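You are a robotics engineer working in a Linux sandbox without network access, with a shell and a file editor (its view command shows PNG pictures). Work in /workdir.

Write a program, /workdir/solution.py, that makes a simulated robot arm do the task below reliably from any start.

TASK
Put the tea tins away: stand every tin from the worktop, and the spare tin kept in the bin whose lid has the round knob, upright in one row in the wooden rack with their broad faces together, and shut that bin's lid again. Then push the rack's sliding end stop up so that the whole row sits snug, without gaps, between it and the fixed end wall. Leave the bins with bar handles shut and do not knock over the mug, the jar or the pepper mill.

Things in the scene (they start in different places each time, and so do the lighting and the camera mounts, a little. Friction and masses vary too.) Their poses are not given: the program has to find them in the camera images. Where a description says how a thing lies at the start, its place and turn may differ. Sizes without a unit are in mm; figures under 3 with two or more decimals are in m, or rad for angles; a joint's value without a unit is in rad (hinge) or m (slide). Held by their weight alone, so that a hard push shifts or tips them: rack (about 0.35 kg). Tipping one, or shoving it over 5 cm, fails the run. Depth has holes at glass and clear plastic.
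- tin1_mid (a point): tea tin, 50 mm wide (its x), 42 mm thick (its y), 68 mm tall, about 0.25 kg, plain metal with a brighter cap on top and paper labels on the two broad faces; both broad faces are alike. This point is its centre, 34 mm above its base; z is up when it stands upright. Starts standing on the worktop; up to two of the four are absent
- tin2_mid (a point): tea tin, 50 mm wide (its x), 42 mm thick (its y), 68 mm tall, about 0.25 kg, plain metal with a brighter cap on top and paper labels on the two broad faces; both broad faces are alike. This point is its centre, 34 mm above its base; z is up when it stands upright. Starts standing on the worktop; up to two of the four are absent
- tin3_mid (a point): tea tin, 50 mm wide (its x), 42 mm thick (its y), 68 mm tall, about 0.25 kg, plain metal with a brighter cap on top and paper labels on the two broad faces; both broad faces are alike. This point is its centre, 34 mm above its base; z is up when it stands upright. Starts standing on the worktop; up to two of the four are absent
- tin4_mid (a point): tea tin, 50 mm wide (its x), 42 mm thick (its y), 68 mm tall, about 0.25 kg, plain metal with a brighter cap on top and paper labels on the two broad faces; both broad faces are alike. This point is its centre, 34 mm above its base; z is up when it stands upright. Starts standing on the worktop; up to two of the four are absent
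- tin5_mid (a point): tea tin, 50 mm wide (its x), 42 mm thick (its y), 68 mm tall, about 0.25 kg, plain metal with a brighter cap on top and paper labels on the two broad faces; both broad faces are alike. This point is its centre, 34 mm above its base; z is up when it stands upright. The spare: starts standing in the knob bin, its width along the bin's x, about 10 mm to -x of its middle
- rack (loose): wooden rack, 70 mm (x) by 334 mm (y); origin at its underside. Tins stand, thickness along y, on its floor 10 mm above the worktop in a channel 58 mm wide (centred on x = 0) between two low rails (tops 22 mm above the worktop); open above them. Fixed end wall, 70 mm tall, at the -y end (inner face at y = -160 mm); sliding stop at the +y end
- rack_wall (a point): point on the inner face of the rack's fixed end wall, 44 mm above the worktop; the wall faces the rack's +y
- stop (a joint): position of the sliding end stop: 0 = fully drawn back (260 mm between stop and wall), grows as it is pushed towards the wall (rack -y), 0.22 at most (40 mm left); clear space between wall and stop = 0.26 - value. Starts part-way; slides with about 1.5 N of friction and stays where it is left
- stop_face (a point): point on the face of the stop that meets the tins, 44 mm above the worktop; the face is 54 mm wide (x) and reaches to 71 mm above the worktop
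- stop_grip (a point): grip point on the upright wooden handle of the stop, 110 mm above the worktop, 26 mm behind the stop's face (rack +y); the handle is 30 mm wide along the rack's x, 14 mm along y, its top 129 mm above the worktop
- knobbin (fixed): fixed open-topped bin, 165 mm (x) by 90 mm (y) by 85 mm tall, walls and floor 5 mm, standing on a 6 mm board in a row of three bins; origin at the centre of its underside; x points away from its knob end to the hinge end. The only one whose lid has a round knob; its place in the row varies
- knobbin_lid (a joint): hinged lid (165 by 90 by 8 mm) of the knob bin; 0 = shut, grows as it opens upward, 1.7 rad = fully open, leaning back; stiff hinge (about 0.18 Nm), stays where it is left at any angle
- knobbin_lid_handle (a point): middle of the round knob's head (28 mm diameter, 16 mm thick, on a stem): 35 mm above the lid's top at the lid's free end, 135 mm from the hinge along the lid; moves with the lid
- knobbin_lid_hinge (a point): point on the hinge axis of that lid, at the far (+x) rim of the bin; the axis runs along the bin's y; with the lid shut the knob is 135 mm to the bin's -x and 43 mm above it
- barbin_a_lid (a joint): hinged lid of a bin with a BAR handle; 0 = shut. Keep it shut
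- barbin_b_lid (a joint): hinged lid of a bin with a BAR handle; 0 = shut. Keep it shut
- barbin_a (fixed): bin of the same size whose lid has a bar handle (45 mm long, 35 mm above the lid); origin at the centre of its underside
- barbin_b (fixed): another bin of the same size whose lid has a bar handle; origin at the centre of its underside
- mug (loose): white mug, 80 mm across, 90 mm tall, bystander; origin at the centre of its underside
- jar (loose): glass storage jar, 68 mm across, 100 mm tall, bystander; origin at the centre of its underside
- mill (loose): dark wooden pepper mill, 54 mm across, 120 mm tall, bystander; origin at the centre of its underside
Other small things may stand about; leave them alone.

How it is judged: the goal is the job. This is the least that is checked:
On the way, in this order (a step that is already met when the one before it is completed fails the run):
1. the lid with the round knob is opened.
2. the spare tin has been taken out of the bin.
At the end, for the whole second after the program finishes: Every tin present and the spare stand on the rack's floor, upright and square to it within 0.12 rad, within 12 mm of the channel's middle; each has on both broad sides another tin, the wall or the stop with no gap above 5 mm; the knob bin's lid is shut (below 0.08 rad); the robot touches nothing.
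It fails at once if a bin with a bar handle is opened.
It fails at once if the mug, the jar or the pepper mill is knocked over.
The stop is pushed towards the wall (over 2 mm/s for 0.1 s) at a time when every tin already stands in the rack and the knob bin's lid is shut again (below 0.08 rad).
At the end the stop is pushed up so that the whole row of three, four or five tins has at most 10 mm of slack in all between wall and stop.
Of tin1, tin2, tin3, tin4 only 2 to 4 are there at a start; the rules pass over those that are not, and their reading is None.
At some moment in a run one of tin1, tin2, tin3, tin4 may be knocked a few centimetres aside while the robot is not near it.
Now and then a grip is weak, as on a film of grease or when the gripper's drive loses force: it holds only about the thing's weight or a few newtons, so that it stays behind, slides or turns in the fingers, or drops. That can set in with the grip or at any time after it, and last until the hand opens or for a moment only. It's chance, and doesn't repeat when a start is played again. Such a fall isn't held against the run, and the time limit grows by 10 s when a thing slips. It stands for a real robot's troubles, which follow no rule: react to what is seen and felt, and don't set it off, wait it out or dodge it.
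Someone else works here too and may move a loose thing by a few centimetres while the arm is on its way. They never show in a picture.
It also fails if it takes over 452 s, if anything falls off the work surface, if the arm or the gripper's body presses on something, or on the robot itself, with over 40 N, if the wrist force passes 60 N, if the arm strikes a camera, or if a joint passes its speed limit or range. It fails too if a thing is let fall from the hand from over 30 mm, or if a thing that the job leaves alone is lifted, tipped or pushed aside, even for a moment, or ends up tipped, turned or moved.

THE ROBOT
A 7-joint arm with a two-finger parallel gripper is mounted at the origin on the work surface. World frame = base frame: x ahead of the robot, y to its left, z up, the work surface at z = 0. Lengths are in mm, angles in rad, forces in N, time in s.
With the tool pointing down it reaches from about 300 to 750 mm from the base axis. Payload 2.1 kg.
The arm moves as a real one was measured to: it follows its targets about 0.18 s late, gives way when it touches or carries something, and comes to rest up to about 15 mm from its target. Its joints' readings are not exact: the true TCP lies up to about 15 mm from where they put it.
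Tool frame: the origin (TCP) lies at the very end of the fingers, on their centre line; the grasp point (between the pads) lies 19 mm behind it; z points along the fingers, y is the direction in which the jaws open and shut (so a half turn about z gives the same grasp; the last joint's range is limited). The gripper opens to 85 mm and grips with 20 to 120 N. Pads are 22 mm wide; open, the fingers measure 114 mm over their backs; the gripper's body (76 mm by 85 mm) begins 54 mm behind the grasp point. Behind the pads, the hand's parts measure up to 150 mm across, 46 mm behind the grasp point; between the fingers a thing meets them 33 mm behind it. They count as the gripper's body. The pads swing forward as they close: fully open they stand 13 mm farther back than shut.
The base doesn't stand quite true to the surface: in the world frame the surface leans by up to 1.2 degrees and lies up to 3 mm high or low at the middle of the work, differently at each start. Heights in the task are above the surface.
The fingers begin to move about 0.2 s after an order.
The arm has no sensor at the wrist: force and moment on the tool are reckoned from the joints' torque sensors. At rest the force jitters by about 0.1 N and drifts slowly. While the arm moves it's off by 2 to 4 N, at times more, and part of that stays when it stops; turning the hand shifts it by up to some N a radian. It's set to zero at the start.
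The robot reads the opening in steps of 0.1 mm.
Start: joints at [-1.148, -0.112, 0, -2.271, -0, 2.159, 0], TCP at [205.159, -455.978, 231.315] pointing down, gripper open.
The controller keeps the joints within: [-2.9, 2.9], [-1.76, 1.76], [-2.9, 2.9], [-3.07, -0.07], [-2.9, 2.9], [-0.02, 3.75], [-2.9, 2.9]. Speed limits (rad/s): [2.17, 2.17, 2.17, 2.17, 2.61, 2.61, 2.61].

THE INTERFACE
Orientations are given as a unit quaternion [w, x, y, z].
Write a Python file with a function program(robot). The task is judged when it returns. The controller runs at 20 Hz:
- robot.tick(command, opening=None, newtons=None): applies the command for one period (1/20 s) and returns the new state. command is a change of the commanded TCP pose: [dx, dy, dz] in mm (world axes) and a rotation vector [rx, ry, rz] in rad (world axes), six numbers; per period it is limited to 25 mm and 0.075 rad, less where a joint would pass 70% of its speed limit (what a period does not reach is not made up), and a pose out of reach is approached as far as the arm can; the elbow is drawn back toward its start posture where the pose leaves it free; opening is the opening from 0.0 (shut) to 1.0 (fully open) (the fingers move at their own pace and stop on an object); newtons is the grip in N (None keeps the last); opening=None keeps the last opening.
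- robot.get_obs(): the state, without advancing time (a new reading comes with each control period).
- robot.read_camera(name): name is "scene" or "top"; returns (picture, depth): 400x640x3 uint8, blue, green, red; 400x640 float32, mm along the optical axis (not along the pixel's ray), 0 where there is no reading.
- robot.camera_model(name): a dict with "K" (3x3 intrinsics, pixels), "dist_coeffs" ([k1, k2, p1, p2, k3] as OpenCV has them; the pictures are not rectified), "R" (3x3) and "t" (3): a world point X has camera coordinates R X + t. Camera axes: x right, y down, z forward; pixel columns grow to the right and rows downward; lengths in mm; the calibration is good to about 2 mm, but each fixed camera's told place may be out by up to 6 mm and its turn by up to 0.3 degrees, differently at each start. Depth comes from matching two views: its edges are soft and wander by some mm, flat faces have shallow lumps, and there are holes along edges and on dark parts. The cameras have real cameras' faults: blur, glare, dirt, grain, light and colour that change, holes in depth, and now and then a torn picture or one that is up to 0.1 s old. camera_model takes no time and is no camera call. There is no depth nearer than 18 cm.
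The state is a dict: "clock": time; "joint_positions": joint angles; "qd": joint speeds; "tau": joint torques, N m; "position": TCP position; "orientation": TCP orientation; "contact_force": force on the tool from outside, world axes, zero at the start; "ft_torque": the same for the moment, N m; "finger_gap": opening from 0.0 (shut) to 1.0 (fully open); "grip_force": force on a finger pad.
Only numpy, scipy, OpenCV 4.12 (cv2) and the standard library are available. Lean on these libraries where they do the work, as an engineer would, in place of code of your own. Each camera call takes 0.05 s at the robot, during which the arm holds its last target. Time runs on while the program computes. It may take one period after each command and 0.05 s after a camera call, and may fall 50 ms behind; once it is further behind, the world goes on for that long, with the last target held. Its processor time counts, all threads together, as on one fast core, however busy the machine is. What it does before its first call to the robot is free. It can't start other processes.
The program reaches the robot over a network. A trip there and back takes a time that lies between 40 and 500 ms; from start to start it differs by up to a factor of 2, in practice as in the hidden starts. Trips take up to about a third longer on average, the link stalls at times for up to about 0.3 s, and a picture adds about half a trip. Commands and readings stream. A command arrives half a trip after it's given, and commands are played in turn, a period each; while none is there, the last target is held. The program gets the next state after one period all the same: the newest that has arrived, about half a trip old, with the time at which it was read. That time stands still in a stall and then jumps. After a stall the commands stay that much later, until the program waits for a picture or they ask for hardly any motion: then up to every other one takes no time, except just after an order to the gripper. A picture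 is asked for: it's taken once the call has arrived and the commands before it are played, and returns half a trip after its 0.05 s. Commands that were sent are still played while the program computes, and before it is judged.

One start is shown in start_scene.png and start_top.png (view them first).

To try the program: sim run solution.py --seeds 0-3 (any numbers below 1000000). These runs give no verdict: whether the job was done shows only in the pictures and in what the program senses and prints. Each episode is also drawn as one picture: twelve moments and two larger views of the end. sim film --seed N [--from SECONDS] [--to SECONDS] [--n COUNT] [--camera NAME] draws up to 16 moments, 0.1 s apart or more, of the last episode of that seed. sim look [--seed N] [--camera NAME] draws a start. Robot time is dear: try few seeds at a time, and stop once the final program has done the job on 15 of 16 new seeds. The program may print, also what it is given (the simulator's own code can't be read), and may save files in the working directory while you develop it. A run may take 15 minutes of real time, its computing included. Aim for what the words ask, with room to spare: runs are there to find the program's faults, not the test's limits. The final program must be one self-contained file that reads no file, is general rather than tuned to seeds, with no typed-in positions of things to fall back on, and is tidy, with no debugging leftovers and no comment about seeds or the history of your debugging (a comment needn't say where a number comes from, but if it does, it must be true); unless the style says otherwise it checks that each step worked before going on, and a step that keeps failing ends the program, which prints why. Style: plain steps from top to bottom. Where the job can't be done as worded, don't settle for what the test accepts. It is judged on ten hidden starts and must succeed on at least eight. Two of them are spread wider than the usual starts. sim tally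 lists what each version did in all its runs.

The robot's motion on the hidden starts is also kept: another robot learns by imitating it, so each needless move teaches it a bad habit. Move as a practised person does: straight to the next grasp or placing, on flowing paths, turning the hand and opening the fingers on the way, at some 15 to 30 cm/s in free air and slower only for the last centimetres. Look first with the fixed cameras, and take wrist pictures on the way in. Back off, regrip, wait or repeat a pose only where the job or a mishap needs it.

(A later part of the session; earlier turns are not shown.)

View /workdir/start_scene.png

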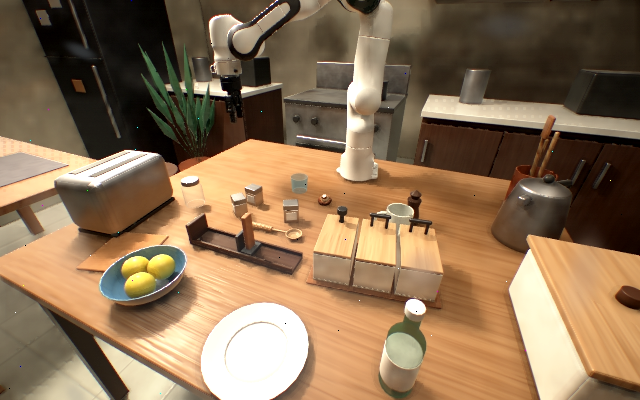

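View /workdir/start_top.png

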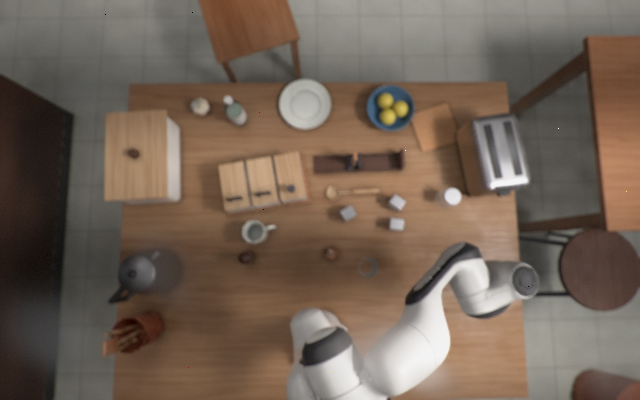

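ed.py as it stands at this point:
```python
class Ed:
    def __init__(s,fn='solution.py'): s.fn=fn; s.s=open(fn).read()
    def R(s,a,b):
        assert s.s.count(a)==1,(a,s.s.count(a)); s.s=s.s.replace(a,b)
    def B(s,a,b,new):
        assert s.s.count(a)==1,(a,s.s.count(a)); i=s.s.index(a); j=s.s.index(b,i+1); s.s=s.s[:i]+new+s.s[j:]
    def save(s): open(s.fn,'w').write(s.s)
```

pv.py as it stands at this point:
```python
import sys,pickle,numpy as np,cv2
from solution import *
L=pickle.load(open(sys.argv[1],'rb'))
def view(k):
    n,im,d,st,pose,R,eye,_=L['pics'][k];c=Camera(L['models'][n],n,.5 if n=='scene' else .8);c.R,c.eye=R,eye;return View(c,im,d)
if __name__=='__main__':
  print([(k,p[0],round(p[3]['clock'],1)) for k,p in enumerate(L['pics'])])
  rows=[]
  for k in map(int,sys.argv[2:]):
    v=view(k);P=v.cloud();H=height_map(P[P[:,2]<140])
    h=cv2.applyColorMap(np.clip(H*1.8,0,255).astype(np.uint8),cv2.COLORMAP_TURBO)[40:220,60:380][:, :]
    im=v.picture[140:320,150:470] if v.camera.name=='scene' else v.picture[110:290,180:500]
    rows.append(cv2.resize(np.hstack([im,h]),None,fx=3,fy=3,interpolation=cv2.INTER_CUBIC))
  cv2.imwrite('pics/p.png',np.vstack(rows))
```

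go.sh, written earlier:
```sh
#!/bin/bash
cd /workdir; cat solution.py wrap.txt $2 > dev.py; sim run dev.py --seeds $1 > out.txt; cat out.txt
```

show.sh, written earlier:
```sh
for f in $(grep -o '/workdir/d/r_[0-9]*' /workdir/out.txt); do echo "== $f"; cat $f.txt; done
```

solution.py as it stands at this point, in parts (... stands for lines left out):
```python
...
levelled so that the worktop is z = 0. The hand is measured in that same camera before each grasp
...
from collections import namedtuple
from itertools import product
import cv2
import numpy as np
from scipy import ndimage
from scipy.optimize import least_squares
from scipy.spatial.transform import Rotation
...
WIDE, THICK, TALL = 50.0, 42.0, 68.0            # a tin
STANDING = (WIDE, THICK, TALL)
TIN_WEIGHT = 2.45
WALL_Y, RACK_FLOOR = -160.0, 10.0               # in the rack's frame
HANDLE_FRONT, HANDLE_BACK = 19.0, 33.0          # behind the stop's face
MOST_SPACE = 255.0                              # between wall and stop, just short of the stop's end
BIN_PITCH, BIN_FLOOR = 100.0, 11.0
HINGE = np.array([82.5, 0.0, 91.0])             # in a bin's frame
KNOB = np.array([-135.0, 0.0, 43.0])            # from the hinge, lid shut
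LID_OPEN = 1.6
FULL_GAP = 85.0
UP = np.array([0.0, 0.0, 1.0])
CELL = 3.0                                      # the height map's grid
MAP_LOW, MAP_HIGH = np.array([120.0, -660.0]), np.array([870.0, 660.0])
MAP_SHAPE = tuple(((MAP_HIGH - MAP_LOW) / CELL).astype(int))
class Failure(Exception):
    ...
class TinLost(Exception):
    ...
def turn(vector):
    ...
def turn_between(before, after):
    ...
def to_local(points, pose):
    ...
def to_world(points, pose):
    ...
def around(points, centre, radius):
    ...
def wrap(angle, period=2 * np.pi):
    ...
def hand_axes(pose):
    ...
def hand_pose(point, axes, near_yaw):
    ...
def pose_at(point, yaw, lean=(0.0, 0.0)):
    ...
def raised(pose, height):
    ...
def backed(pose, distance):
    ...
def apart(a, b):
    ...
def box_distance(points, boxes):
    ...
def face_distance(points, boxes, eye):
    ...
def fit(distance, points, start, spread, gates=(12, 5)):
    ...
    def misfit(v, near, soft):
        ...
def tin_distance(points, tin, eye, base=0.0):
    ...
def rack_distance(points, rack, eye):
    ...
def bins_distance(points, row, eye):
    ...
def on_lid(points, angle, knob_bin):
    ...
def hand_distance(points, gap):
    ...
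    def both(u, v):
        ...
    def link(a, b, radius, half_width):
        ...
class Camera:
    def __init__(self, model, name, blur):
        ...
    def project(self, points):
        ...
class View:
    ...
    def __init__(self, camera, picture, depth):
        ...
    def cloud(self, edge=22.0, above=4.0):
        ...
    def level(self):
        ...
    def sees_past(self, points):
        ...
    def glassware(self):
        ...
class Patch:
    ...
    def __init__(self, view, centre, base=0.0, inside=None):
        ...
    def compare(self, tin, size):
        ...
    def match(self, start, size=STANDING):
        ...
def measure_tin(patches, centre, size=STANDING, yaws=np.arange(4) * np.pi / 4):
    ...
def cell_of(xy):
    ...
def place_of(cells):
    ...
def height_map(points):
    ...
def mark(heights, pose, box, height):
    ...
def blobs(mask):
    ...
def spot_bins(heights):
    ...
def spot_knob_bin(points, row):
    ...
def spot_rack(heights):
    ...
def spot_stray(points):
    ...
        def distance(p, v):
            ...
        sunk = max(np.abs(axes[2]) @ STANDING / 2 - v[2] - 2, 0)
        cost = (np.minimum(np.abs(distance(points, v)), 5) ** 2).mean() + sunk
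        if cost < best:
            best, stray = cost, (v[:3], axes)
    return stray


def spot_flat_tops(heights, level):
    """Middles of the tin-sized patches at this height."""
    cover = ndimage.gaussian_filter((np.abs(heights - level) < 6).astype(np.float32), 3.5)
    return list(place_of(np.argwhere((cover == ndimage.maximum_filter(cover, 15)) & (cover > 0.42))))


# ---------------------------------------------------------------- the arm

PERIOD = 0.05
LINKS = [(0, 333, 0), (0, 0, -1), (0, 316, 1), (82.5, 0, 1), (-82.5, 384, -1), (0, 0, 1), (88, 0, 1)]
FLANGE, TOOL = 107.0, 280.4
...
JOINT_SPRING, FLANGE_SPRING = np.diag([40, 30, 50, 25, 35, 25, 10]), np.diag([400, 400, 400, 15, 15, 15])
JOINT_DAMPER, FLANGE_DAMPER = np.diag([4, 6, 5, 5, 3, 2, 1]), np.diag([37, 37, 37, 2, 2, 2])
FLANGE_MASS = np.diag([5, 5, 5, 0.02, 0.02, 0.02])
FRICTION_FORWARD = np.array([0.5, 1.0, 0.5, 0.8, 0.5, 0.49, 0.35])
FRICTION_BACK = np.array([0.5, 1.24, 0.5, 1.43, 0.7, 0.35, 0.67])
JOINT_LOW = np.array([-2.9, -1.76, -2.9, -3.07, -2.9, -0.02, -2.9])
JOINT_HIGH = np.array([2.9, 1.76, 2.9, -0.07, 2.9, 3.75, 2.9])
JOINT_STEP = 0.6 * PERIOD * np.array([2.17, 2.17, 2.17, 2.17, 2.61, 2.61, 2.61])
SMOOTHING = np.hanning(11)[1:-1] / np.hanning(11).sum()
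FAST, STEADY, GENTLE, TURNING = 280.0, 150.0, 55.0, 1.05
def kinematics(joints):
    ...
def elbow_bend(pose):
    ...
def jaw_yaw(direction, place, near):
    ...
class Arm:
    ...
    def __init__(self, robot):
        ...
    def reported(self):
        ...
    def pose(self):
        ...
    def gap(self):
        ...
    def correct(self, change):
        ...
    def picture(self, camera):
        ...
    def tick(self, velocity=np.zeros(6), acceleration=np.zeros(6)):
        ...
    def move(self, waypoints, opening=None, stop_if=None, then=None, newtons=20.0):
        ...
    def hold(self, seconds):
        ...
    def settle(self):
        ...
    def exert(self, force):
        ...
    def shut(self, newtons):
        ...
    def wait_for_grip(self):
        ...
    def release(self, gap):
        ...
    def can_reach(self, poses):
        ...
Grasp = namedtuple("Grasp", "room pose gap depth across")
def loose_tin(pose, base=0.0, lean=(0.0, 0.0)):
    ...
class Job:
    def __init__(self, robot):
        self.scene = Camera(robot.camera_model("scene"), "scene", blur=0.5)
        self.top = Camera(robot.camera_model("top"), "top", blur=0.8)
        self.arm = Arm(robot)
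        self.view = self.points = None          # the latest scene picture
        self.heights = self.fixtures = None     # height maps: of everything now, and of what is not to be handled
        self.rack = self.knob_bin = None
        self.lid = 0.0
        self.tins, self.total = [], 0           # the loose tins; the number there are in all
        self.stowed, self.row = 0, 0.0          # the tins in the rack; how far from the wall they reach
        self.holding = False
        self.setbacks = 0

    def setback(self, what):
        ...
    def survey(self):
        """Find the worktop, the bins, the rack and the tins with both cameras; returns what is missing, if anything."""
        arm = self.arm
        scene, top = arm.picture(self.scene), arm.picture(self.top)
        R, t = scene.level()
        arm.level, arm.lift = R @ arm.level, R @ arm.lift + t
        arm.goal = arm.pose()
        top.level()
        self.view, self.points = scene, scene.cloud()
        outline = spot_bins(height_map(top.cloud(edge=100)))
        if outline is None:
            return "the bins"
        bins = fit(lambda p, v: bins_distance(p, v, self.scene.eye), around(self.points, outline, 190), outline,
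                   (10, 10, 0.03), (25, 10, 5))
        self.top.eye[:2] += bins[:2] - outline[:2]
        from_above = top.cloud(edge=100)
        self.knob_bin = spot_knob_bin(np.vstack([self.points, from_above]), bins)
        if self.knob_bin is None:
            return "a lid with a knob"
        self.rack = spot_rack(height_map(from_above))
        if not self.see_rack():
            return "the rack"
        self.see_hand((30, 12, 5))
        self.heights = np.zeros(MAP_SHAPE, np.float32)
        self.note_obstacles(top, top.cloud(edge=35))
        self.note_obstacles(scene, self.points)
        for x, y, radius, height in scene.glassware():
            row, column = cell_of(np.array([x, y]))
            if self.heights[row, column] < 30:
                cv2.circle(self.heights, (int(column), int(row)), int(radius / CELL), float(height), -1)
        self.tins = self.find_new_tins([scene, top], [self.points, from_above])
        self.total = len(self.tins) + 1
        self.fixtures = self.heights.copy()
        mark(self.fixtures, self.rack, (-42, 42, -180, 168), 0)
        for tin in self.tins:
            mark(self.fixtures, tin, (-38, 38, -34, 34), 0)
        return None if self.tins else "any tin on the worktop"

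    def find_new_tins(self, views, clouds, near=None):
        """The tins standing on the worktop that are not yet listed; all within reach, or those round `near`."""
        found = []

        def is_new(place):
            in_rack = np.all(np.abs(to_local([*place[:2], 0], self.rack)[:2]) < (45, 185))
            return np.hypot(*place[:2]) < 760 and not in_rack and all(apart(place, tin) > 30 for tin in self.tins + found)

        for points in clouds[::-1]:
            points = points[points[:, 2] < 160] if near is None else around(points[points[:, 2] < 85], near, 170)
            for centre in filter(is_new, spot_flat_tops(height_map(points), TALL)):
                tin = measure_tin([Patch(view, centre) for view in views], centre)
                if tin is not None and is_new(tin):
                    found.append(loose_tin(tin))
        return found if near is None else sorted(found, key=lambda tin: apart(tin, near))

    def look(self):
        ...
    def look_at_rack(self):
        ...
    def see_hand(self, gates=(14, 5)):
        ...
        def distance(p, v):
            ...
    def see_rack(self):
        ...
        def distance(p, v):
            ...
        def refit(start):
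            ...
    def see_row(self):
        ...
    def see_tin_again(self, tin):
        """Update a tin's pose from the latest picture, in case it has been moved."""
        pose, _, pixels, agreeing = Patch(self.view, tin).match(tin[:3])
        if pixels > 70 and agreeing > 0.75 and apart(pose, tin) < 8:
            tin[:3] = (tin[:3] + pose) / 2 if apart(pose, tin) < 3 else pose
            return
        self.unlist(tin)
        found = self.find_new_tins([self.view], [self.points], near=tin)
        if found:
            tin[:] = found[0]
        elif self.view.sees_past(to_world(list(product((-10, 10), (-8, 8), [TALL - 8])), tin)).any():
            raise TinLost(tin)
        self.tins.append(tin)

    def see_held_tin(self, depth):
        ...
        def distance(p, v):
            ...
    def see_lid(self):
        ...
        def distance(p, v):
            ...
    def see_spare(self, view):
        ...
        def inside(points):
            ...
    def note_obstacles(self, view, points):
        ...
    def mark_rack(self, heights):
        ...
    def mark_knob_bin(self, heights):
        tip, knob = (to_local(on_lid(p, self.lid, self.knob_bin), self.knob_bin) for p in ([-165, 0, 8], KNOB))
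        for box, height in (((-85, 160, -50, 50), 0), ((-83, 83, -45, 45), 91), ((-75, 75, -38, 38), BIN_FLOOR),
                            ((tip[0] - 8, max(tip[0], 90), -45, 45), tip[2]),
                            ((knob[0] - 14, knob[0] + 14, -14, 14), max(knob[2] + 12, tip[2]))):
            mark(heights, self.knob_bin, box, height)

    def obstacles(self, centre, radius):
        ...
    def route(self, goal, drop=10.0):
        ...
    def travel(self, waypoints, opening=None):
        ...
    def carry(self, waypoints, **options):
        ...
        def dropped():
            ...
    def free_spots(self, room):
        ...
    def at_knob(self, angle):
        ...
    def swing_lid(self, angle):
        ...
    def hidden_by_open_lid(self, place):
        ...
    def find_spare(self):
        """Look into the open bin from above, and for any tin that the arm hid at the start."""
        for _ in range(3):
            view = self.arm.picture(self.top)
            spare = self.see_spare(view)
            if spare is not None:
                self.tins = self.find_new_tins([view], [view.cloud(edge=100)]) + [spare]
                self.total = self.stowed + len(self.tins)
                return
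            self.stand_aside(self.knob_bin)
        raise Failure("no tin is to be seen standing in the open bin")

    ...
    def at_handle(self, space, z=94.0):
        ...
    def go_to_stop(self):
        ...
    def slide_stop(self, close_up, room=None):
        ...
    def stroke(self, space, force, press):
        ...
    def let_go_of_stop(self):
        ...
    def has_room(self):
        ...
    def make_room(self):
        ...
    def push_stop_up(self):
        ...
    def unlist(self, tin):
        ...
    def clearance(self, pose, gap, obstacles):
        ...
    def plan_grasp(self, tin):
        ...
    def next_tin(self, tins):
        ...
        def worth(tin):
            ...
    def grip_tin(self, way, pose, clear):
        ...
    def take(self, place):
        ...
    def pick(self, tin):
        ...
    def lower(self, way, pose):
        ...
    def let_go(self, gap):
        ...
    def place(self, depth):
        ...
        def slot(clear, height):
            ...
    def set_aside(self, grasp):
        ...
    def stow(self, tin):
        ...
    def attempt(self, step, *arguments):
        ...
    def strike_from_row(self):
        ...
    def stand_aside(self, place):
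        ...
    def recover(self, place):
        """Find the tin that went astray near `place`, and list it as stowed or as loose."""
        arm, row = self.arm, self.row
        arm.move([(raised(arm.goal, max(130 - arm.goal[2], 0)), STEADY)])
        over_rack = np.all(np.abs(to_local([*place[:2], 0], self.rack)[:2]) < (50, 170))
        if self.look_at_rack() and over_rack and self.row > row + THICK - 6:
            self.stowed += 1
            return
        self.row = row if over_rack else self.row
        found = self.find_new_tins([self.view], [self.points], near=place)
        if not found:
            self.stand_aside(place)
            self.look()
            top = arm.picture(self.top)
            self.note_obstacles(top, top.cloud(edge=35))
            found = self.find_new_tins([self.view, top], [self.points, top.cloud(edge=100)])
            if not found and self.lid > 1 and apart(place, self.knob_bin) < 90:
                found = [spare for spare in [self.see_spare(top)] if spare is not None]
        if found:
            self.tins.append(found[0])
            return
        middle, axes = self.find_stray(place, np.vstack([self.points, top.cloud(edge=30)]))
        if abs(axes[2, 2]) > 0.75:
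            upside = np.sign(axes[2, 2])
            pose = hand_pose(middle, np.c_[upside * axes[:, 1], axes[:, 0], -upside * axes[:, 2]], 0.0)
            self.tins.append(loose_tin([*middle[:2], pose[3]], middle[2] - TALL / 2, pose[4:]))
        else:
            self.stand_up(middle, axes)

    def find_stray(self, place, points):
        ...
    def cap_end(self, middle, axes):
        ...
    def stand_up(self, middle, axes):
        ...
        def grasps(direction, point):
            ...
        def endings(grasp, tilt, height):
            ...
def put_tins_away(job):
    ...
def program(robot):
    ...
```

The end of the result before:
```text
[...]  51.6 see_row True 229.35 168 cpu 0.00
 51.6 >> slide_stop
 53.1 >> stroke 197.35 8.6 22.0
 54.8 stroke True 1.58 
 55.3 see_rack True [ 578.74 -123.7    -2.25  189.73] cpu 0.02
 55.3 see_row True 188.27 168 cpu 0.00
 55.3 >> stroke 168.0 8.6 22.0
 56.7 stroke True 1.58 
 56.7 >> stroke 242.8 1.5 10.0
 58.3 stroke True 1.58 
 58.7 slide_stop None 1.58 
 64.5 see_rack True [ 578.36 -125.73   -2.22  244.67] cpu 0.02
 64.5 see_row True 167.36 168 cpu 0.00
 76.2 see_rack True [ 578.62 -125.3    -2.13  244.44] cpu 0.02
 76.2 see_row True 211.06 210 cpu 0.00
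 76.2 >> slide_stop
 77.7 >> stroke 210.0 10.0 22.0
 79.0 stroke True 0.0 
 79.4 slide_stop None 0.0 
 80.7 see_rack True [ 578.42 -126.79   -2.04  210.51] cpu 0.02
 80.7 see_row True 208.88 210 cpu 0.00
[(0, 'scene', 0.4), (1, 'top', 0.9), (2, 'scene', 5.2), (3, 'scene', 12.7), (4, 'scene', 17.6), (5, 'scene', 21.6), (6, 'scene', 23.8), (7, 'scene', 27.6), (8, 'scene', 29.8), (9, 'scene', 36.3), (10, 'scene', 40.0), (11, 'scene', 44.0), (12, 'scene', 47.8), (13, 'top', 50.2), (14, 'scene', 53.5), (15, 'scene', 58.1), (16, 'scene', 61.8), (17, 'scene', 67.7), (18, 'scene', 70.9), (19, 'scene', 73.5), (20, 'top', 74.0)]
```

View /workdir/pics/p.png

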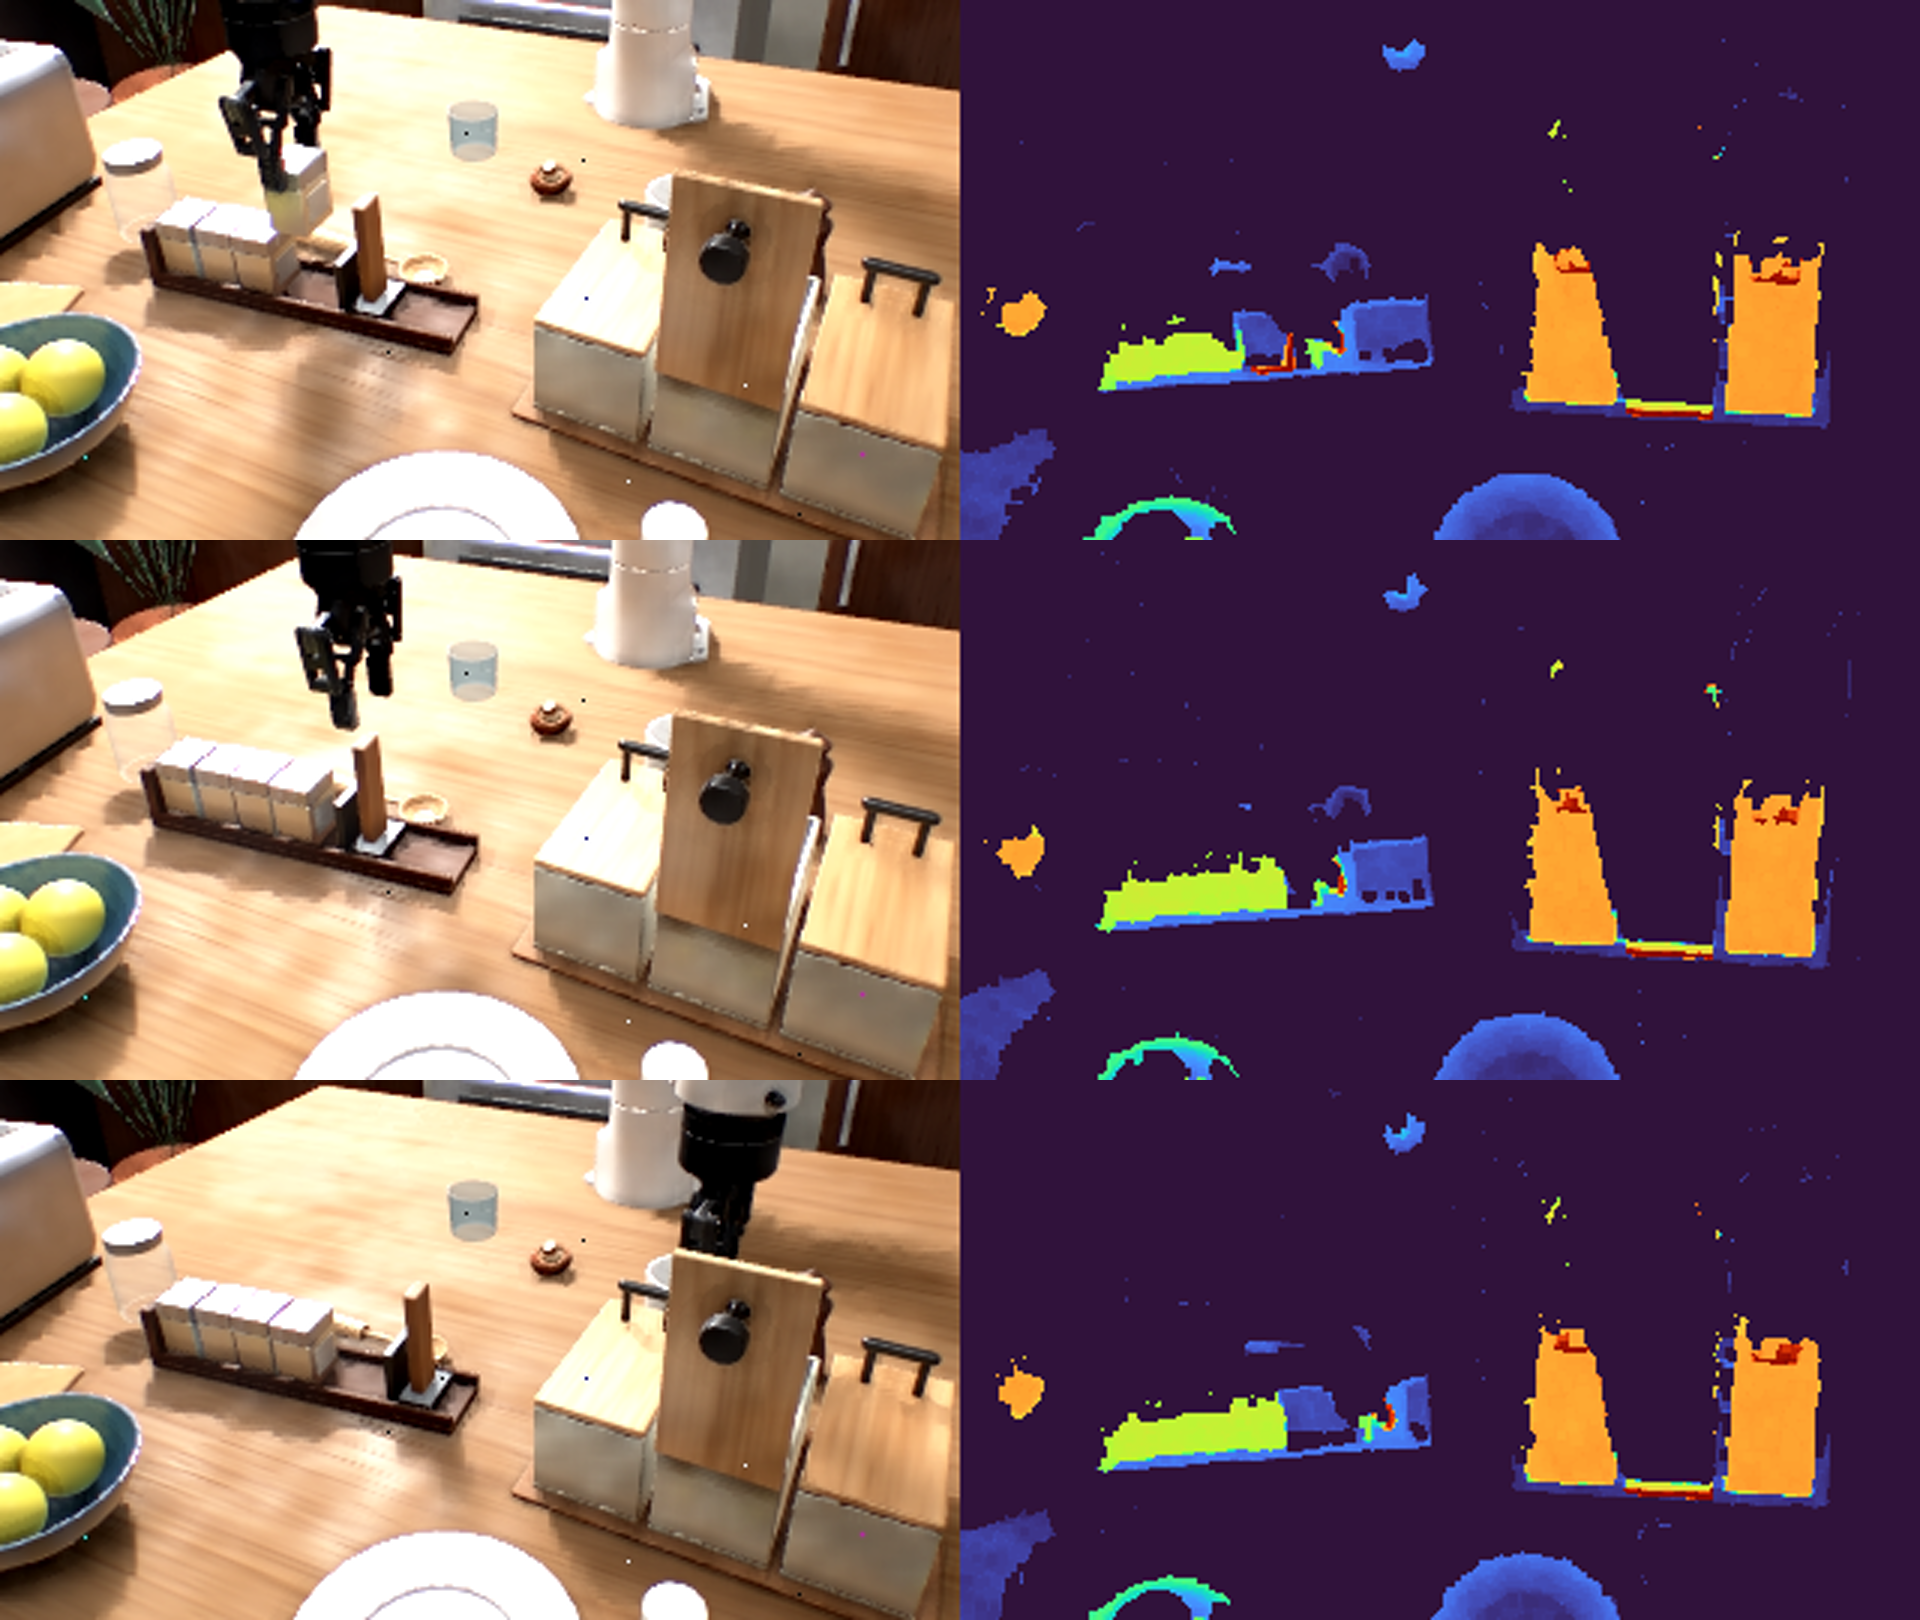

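```bash
cd /workdir; python3 - <<'E'
from ed import Ed
e=Ed()
e.R('''def spot_flat_tops(heights, level):
    """Middles of the tin-sized patches at this height."""
    cover = ndimage.gaussian_filter((np.abs(heights - level) < 6).astype(np.float32), 3.5)''','''def spot_tin_tops(heights, least_cover):
    """Middles of the tin-sized patches that are as high as a tin."""
    cover = ndimage.gaussian_filter((np.abs(heights - TALL) < 8).astype(np.float32), 3.5)''')
e.R("cover > 0.42","cover > least_cover")
e.B("    def find_new_tins","    def look(",'''    def find_new_tins(self, views, near=None):
        """The tins standing on the worktop that are not yet listed; all within reach, or those round `near`."""
        found = []

        def is_new(place):
            on_rack = np.all(np.abs(to_local([*place[:2], 0], self.rack)[:2]) < (45, 185))
            on_bins = np.all(np.abs(to_local([*place[:2], 0], self.bins)[:2]) < (105, 168))
            listed = any(apart(place, tin) < 30 for tin in self.tins + found)
            return np.hypot(*place[:2]) < 760 and not (on_rack or on_bins or listed)

        for view in views[::-1]:
            points, least_cover = (view.cloud(edge=100), 0.7) if view.camera is self.top else (view.cloud(), 0.42)
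            points = points[points[:, 2] < 160] if near is None else around(points[points[:, 2] < 85], near, 170)
            for centre in filter(is_new, spot_tin_tops(height_map(points), least_cover)):
                tin = measure_tin([Patch(each, centre) for each in views], centre)
                if tin is not None and is_new(tin):
                    found.append(loose_tin(tin))
        return found if near is None else sorted(found, key=lambda tin: apart(tin, near))

''')
e.R("[scene, top], [self.points, from_above])","[scene, top])")
e.s=e.s.replace("[self.view], [self.points], near","[self.view], near")
e.R("[view], [view.cloud(edge=100)])","[view])")
e.R("[self.view, top], [self.points, top.cloud(edge=100)])","[self.view, top])")
e.R("""        bins = fit(lambda p, v: bins_distance(p, v, self.scene.eye), around(self.points, outline, 190), outline,
                   (10, 10, 0.03), (25, 10, 5))
        self.top.eye[:2] += bins[:2]""","""        self.bins = fit(lambda p, v: bins_distance(p, v, self.scene.eye), around(self.points, outline, 190), outline,
                        (10, 10, 0.03), (25, 10, 5))
        self.top.eye[:2] += self.bins[:2]""")
e.R("from_above]), bins)","from_above]), self.bins)")
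e.R("self.rack = self.knob_bin = None","self.rack = self.bins = self.knob_bin = None")
e.R("(-85, 160, -50, 50), 0","(-93, 160, -52, 52), 0")
e.save()
e=Ed('wrap.txt');e.R("if isinstance(x, (float, int, np.ndarray))","if isinstance(x, (float, int, np.ndarray)) and np.size(x) < 10");e.save()
E
python3 c3.py | grep ^None | awk '{printf "%s ", $(NF-3)}'; echo
cat > inj.txt <<'E'
# ---- dev mishap injection
_N = [0]; _SLIP = [0, None]
_PLAN = PLAN
_tk2 = Arm.tick
def _tick2(self, *a):
    if _SLIP[1] and _SLIP[1](self): _SLIP[:] = [9, None]; _say('INJECT slip', self.goal)
    if _SLIP[0]:
        _SLIP[0] -= 1; f = self.robot.tick
        self.robot = type('P', (), {'tick': staticmethod(lambda c, o, n: f(c, 0.66, n)), 'real': self.robot})
        _tk2(self, *a); self.robot = self.robot.real
    else: _tk2(self, *a)
Arm.tick = _tick2
_pl = Job.place
def _place(self, depth):
    k = _PLAN[_N[0]] if _N[0] < len(_PLAN) else None; _N[0] += 1; arm = self.arm; p0 = arm.goal.copy()
    if k in ('face', 'side', 'face2', 'side2'):
        s = self.free_spots(85)[0]; yaw = arm.goal[3]; sg = -1 if k[-1] == '2' else 1
        ax = np.array([np.cos(yaw), np.sin(yaw)]) if k[:4] == 'face' else np.array([-np.sin(yaw), np.cos(yaw)])
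        self.travel(self.route(pose_at([*s, 130], yaw))); self.travel([(pose_at([*s, 130], yaw, sg * .85 * ax), FAST), (pose_at([*s, 52 if k[:4] == 'face' else 62], yaw, sg * .85 * ax), STEADY)])
        arm.hold(.3); arm.release(85.); arm.hold(.4); arm.move([(backed(arm.goal, 70), STEADY), (pose_at([*s, 170], yaw), FAST)])
        d = hand_axes(pose_at([0, 0, 0], yaw, sg * .85 * ax))[:, 2]; _say('INJECT topple; cap towards', -d[:2] / np.hypot(*d[:2])); _LOG.setdefault('caps', []).append((len(_LOG['pics']), s, -d))
        raise TinLost(arm.goal)
    if k == 'lift': _SLIP[1] = lambda a: True
    if k == 'mid': _SLIP[1] = lambda a: apart(a.goal, p0) > 25
    if k == 'hover': n0 = len(_LOG['pics']); _SLIP[1] = lambda a: len(_LOG['pics']) > n0
    if k == 'near': _SLIP[1] = lambda a: abs(to_local([*a.goal[:2], 0], self.rack)[0]) < 55
    if k == 'full': self.travel(self.route(pose_at([*self.rack[:2], 190], arm.goal[3]))); return False
    return _pl(self, depth)
Job.place = _place
E
cat > inj.sh <<'E'
sed "s/= PLAN/= $2/" inj.txt > inj_now.txt; ./go.sh $1 inj_now.txt | grep -v drawn
E
sh inj.sh 13,14 "['lift','mid',None,'hover','near']"; sh show.sh | grep -E "==|INJ|>>|STOP|False|see_row|stray"
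```

```text
4 4 2 2 3 4 3 3 4 4 4 2 4 3 4 2 3 2 4 2 3 4 
seed 13: ran (32.22 s, 1.12 s of it while the program computed)
  peaks (forces smoothed over 0.04 s; joint_speed as a share of its limit): {'wrist_N': 10.3, 'joint_speed': 0.45}; upsets: ['tin1 was moved 32 mm at 2.7 s']
  printed:
    /workdir/d/r_25430491.pkl
    Setback: a tin went astray
    Setback: a tin went astray
    Stopped: a tin that went astray is not to be found
seed 14: ran (53.88 s, 1.94 s of it while the program computed)
  peaks (forces smoothed over 0.04 s; joint_speed as a share of its limit): {'wrist_N': 18.98, 'joint_speed': 0.4}; upsets: ['tin4 knocked at 50.0 s']
  printed:
    /workdir/d/r_25430536.pkl
    Setback: a tin went astray
    Setback: a tin went astray
    Setback: a tin went astray
    Setback: a tin went astray
    Stopped: a tin lies where the hand cannot get at it
2 run
== /workdir/d/r_25430491
  1.0 >> swing_lid 1.6
  9.3 >> pick [ 462.72 -105.81    1.49    0.      0.      0.  ]
 12.7 see_row True 0.0 0 cpu 0.00
 14.3 >> place 34
 14.3 INJECT slip [ 462.67 -105.98   34.     -1.66    0.      0.  ]
 15.9 MOVE STOPPED [ 550.73 -235.99  125.08   -2.56    0.      0.  ] [0.87 0.28 1.12] 0.0
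 16.2 >> recover [ 486.14 -136.88  108.63   -1.88   -0.     -0.02]
 17.3 see_row True 0.0 0 cpu 0.00
 17.3 >> pick [ 428.93 -213.77    2.04    0.      0.      0.  ]
 20.2 see_row True 0.0 0 cpu 0.00
 22.0 >> place 34
 22.9 INJECT slip [ 440.47 -252.77  141.04   -4.03    0.      0.  ]
 24.9 see_row True 0.0 0 cpu 0.00
 25.4 MOVE STOPPED [ 612.82 -327.18  120.71   -3.2     0.     -0.  ] [ 1.72  2.43 -0.  ] 0.0
 25.8 >> recover [ 615.68 -325.39  130.87   -3.2     0.01   -0.01]
 26.9 see_row True 0.0 0 cpu 0.00
 30.6 >> find_stray [ 615.68 -325.39  130.87   -3.2     0.01   -0.01]
== /workdir/d/r_25430536
  0.8 >> swing_lid 1.6
  9.8 >> pick [510.35 -31.13   1.98   0.     0.     0.  ]
 13.2 see_row True 0.0 0 cpu 0.00
 14.7 >> place 34
 14.7 INJECT slip [510.32 -31.09  34.    -1.17   0.     0.  ]
 16.2 MOVE STOPPED [572.75 -96.78 117.09  -1.98   0.     0.  ] [ 0.35 -0.34 -0.32] 0.0
 16.5 >> recover [530.1  -46.24 105.75  -1.4   -0.    -0.01]
 17.6 see_row True 0.0 0 cpu 0.00
 17.6 >> pick [512.53 -31.26   2.02   0.     0.     0.  ]
 19.5 see_row True 0.0 0 cpu 0.00
 21.1 >> place 34
 21.9 INJECT slip [531.67 -52.14 127.86  -1.38   0.     0.  ]
 22.4 MOVE STOPPED [543.09 -64.28 129.49  -1.54   0.     0.  ] [0.45 0.6  0.8 ] 0.0
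 22.7 >> recover [516.87 -29.76  94.56  -1.13   0.01  -0.01]
 23.6 see_row True 0.0 0 cpu 0.00
 23.6 >> pick [512.63 -31.91   2.     0.     0.     0.  ]
 25.2 see_row True 0.0 0 cpu 0.00
 26.7 >> place 34
 29.9 see_row True 0.0 0 cpu 0.00
 31.9 >> pick [ 457.84 -128.62    0.54    0.      0.      0.  ]
 34.0 see_row True 44.76 42 cpu 0.00
 35.6 >> place 34
 37.7 see_row True 44.16 42 cpu 0.00
 37.7 INJECT slip [ 650.25 -135.59  126.69   -3.05    0.01    0.  ]
 39.1 MOVE STOPPED [ 650.92 -141.68   38.15   -3.05    0.01    0.  ] [ 0.17  1.47 13.87] 0.20503512880562058
 39.4 >> recover [ 652.19 -137.25   77.51   -3.05    0.     -0.01]
 41.0 see_row True 97.11 42 cpu 0.00
 41.0 >> pick [ 444.63 -223.22    2.69    0.      0.      0.  ]
 42.9 see_row True 96.79 84 cpu 0.01
 44.4 >> place 34
 45.8 INJECT slip [ 596.84 -119.6   180.51   -3.18    0.      0.  ]
 47.1 see_row True 154.64 84 cpu 0.00
 47.1 place False 1.58 
 47.1 >> set_aside
 47.7 MOVE STOPPED [647.21 -86.89 140.17  -3.05  -0.    -0.01] [ 0.48  0.51 -0.87] 0.0
 48.0 >> recover [649.23 -85.65 133.13  -3.05  -0.    -0.02]
 49.0 see_row True 155.73 84 cpu 0.00
 52.2 >> find_stray [649.23 -85.65 133.13  -3.05  -0.    -0.02]
 52.2 find_stray (array([ 620.86, -151.14,   56.84]), array([[-0.85,  0.53, -0.03],
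 52.2 >> stand_up [ 620.86 -151.14   56.84] [[-0.85  0.53 -0.03]
```

```bash
cd /workdir; python3 pv.py d/r_25430491.pkl -2 -1 >/dev/null; cp pics/p.png pics/q.png; python3 pv.py d/r_25430536.pkl -2 -1 > /dev/null; python3 -c "
import cv2,numpy as np;cv2.imwrite('pics/p.png',np.hstack([cv2.imread('pics/q.png')[:,:960],cv2.imread('pics/p.png')[:,:960]]))"; tail -8 d/r_25430536.txt
```

View /workdir/pics/p.png

```text
 51.8 see_hand True [ 0.13  8.73 -8.63  2.62  1.27 -2.98] track [-1.29 -0.26  1.39  0.07 -0.15 -0.22] cpu 0.02
 52.2 >> find_stray [649.23 -85.65 133.13  -3.05  -0.    -0.02]
 52.2 find_stray (array([ 620.86, -151.14,   56.84]), array([[-0.85,  0.53, -0.03],
       [-0.03,  0.01,  1.  ],
       [ 0.53,  0.85,  0.01]])) 1.58 
 52.2 >> stand_up [ 620.86 -151.14   56.84] [[-0.85  0.53 -0.03]
 [-0.03  0.01  1.  ]
 [ 0.53  0.85  0.01]]
```

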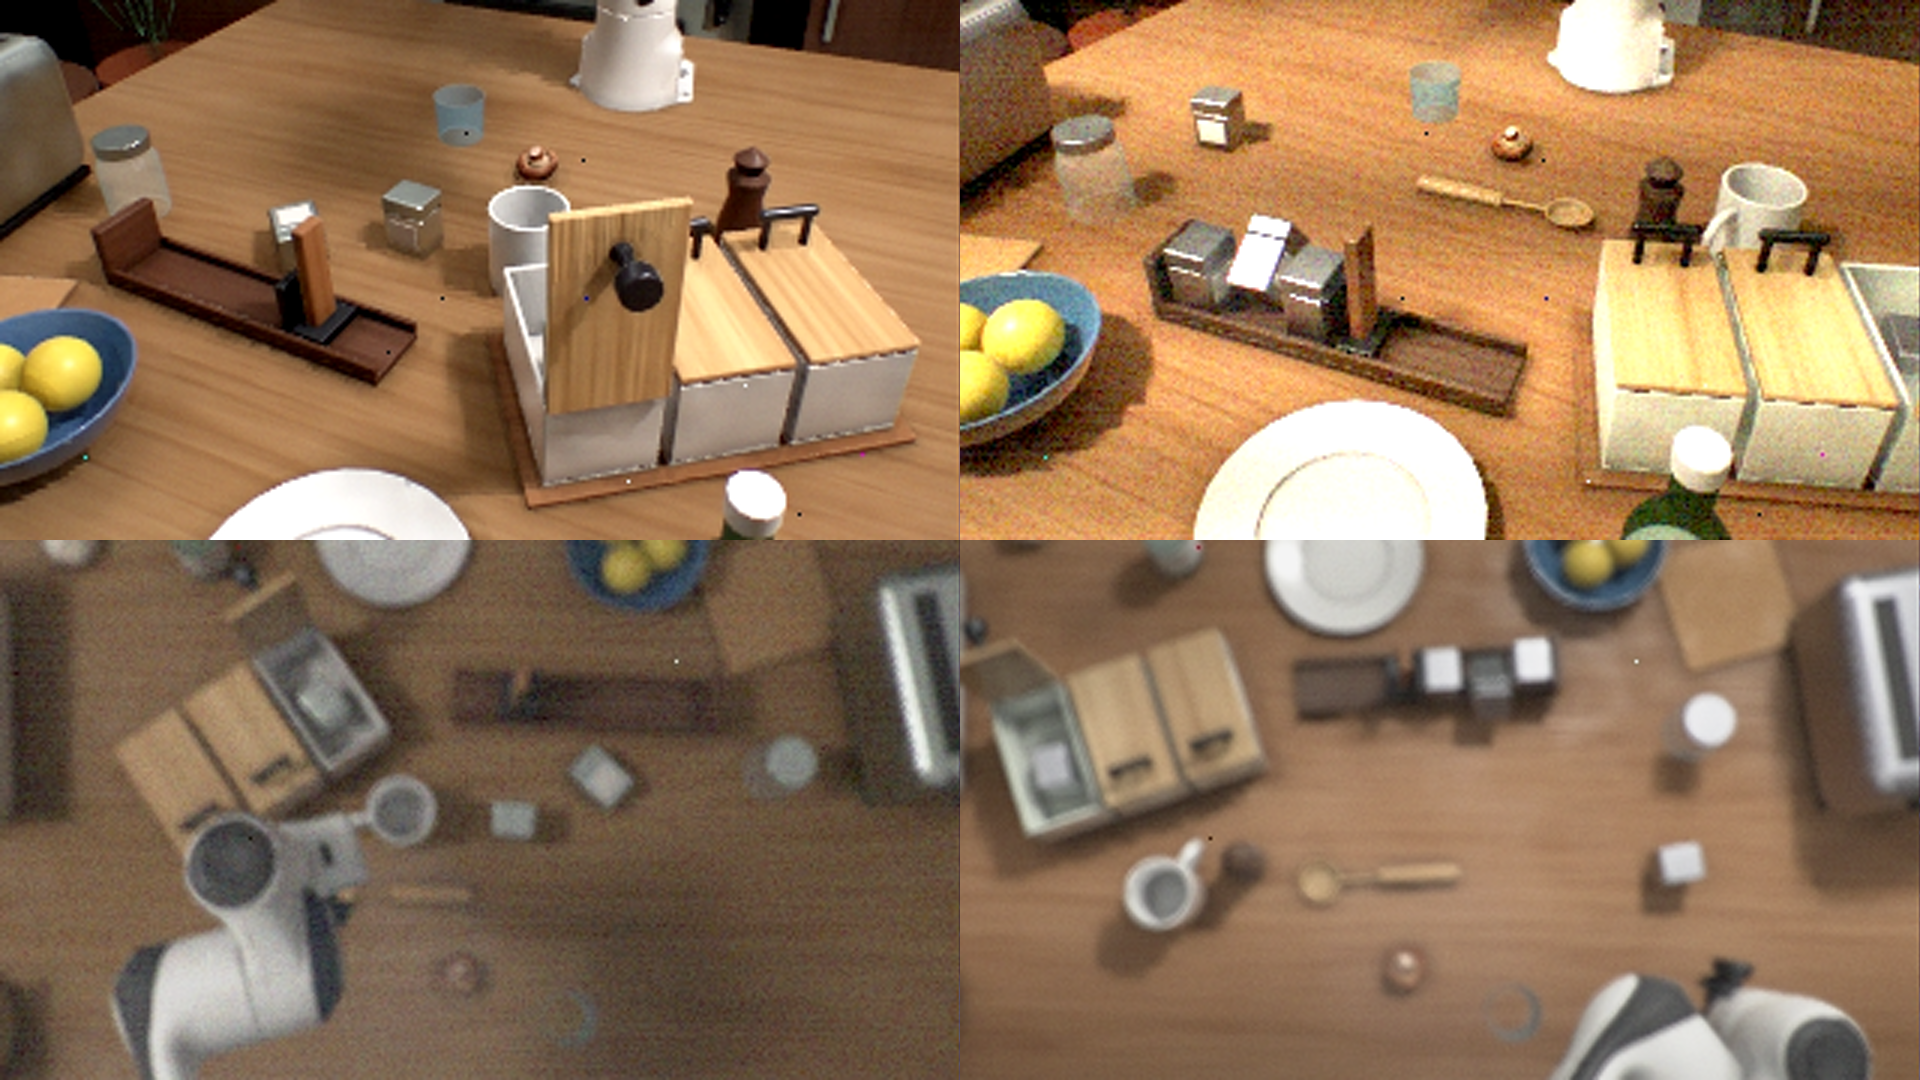

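```bash
cd /workdir; python3 - <<'E'
from ed import Ed
e=Ed()
e.B("    def see_row(self):","    def see_tin_again",'''    def see_row(self):
        """Go along the channel from the stop to the wall; True if it holds the stowed tins, all flat on its floor."""
        points = around(self.points, self.rack, 190)
        x, y, z = to_local(points, self.rack).T
        y, z = y - WALL_Y, z - RACK_FLOOR - TALL
        channel = (np.abs(x) < 17) & (z > -40) & (z < (10 if self.holding else 25)) & (y > 5)
        self.seated, self.row, askew, end = [], 0.0, False, self.rack[3] - 1
        while (channel & (y < end)).sum() > 20:
            end = np.sort(y[channel & (y < end)])[-8]
            top = channel & (y > end - 30) & (y < end - 6)
            if top.sum() < 12:
                end -= 5
                continue
            height = np.median(z[top])
            top &= np.abs(z - height) < 6
            if abs(height) < 4.5 and top.sum() > 8 and abs(np.polyfit(x[top], z[top], 1)[0]) < 0.16:
                self.seated.append(end)
            else:
                askew = True
            end -= THICK + 1
        if self.seated:
            start = np.r_[to_world([0, WALL_Y + self.seated[0] - THICK / 2, 0], self.rack)[:2], self.rack[2]]
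            last = points[(np.abs(x) < 32) & (z > -52) & (z < 5) & (y > self.seated[0] - THICK + 6) & (y < self.rack[3] - 1)]
            tin = fit(lambda p, v: tin_distance(p, v, self.scene.eye, RACK_FLOOR), last, start, (4, 4, 0.03), (8, 4))
            self.row = min(to_local([*tin[:2], 0], self.rack)[1] + THICK / 2 - WALL_Y, self.rack[3])
        return len(self.seated) >= self.stowed and not askew

''')
e.R("        self.holding = False\n        self.setbacks","        self.seated = []                        # where along the rack each tin last seen to stand flat ends\n        self.holding = False\n        self.setbacks")
e.save()
E
cat > rp.py <<'E'
from solution import *
import pickle,glob,sys,re
np.set_printoptions(precision=2,suppress=True,linewidth=200)
class Rb:
    def __init__(s,L): s.L=L;s.k=0;s.st=L['ticks'][0][2]
    def camera_model(s,n): return s.L['models'][n]
    def get_obs(s): return s.st
    def tick(s,*a): return s.st
    def read_camera(s,n): p=s.L['pics'][s.k];s.k+=1;s.st=p[3];return p[1],p[2]
def load(f):
    L=pickle.load(open(f,'rb'));rb=Rb(L);j=Job(rb);j.survey();return L,rb,j
def at(j,rb,k):
    rb.k=k;n=rb.L['pics'][k][0];v=j.arm.picture(j.scene if n=='scene' else j.top)
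    if n=='scene': j.view,j.points=v,v.cloud()
    return v
if __name__=='__main__':
  for f in sorted(glob.glob('d/r_*.pkl'))[int(sys.argv[1]):]:
    L,rb,j=load(f);ev={e.split()[0]:e.split() for e in L['ev'] if 'see_row' in e};held={e.split()[0] for e in L['ev'] if 'see_held' in e};out=[]
    for k,p in enumerate(L['pics']):
        t='%.1f'%p[3]['clock']
        if p[0]!='scene' or t not in ev: continue
        at(j,rb,k);j.stowed=int(ev[t][4])//42;j.holding=t in held or abs(p[3]['finger_gap']*85-49)<3;j.row=float(ev[t][3])
        r=j.see_rack();ok=j.see_row()
        out.append('%d%s'%(j.stowed,'' if ok and r and len(j.seated)==j.stowed and abs(j.row-float(ev[t][3]))<3 else '(t%s %s %s %s row %.0f/%s)'%(t,r,ok,np.round(j.seated),j.row,ev[t][3])))
    print(f,*out)
E
python3 rp.py 1; cat > t1.py <<'E'
from rp import *
import solution
L,rb,j=load('d/r_25430491.pkl');n=len(L['pics']);at(j,rb,n-2);top=at(j,rb,n-1);j.lid=1.58;j.tins=[t for t in j.tins if t[1]>-150]
f=solution.fit
ss=solution.spot_stray
def s2(p):
    print(len(p),p.mean(0),p.min(0),p.max(0));return ss(p)
solution.spot_stray=s2
print(j.find_stray(np.array([615.,-325]),np.vstack([j.points,top.cloud(edge=30)])))
E
python3 t1.py
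```

```text
d/r_24493530.pkl 0 0 1 1 2 2 3 3 3 4 4 4 4 4 4 4 4
d/r_24495183.pkl 0 0 1 1(t25.3 True False [] row 0/50.33) 2 2(t36.9 True False [67.] row 73/95.15) 3 3(t54.6 True False [122.  74.] row 124/131.14)
d/r_24707810.pkl 0 0 1 1 2 2 2 3 3 4 4 4 4 4 4 4 4
d/r_24707818.pkl 0 0 1 1 2 2 3 3(t43.9 False True [134.  89.  41.] row 133/132.54) 3 4 4
d/r_24707884.pkl 0 0 1 1 2 2 3 3 4 4 4 5 5(t73.7 False False [202. 156. 110.  63.] row 210/211.39)
d/r_24709088.pkl 0 0 1 1 2 2 3 3 4 4 4 5 5
d/r_24793067.pkl 0 0 1 1 2 2 3 3 4 4
d/r_24806968.pkl 0 0 1 1 1 1 2 2 3 3 3 3 3 3 3 3 3 4 4(t97.3 True False [219. 173. 126.] row 221/220.71)
d/r_24807706.pkl 0 0 1 1 2 2 3 3 3 4 4
d/r_24816586.pkl 0 0 1 1(t26.3 True False [] row 0/45.0) 2 2 3 3 3 4 4 5 5
d/r_25244950.pkl 0 0 1 1 1 1 1 1 2 2 3 4 4 4
d/r_25245075.pkl 0 0 1 1 2 2 2 3 3 4 4(t55.3 False False [176. 129.  48.] row 184/188.27) 4 5 5(t80.7 True False [208. 161. 114.  67.] row 209/208.88)
d/r_25246292.pkl 0 0 1 1 2 2 3 3 4 4 5 5
d/r_25246308.pkl 0 0 1 1(t27.7 True False [] row 0/47.09) 2 2 3 3 4 4(t60.3 True False [143.  97.  49.] row 150/176.2) 5 5
d/r_25430491.pkl 0 0 0 0 0
d/r_25430536.pkl 0 0 0 0 0 0 1 1 1(t41.0 True False [48.] row 45/97.11) 2(t42.9 True False [50.] row 45/96.79) 2(t47.1 True False [154.  48.] row 155/154.64) 2(t49.0 True False [155.  48.] row 156/155.73)
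259 [ 520.49 -218.07   39.51] [ 481.78 -252.87   12.35] [ 559.89 -181.97   53.2 ]
Traceback (most recent call last):
  File "/workdir/t1.py", line 9, in <module>
    print(j.find_stray(np.array([615.,-325]),np.vstack([j.points,top.cloud(edge=30)])))
          ~~~~~~~~~~~~^^^^^^^^^^^^^^^^^^^^^^^^^^^^^^^^^^^^^^^^^^^^^^^^^^^^^^^^^^^^^^^^
  File "/workdir/solution.py", line 1278, in find_stray
    raise Failure("a tin that went astray is not to be found")
solution.Failure: a tin that went astray is not to be found
```

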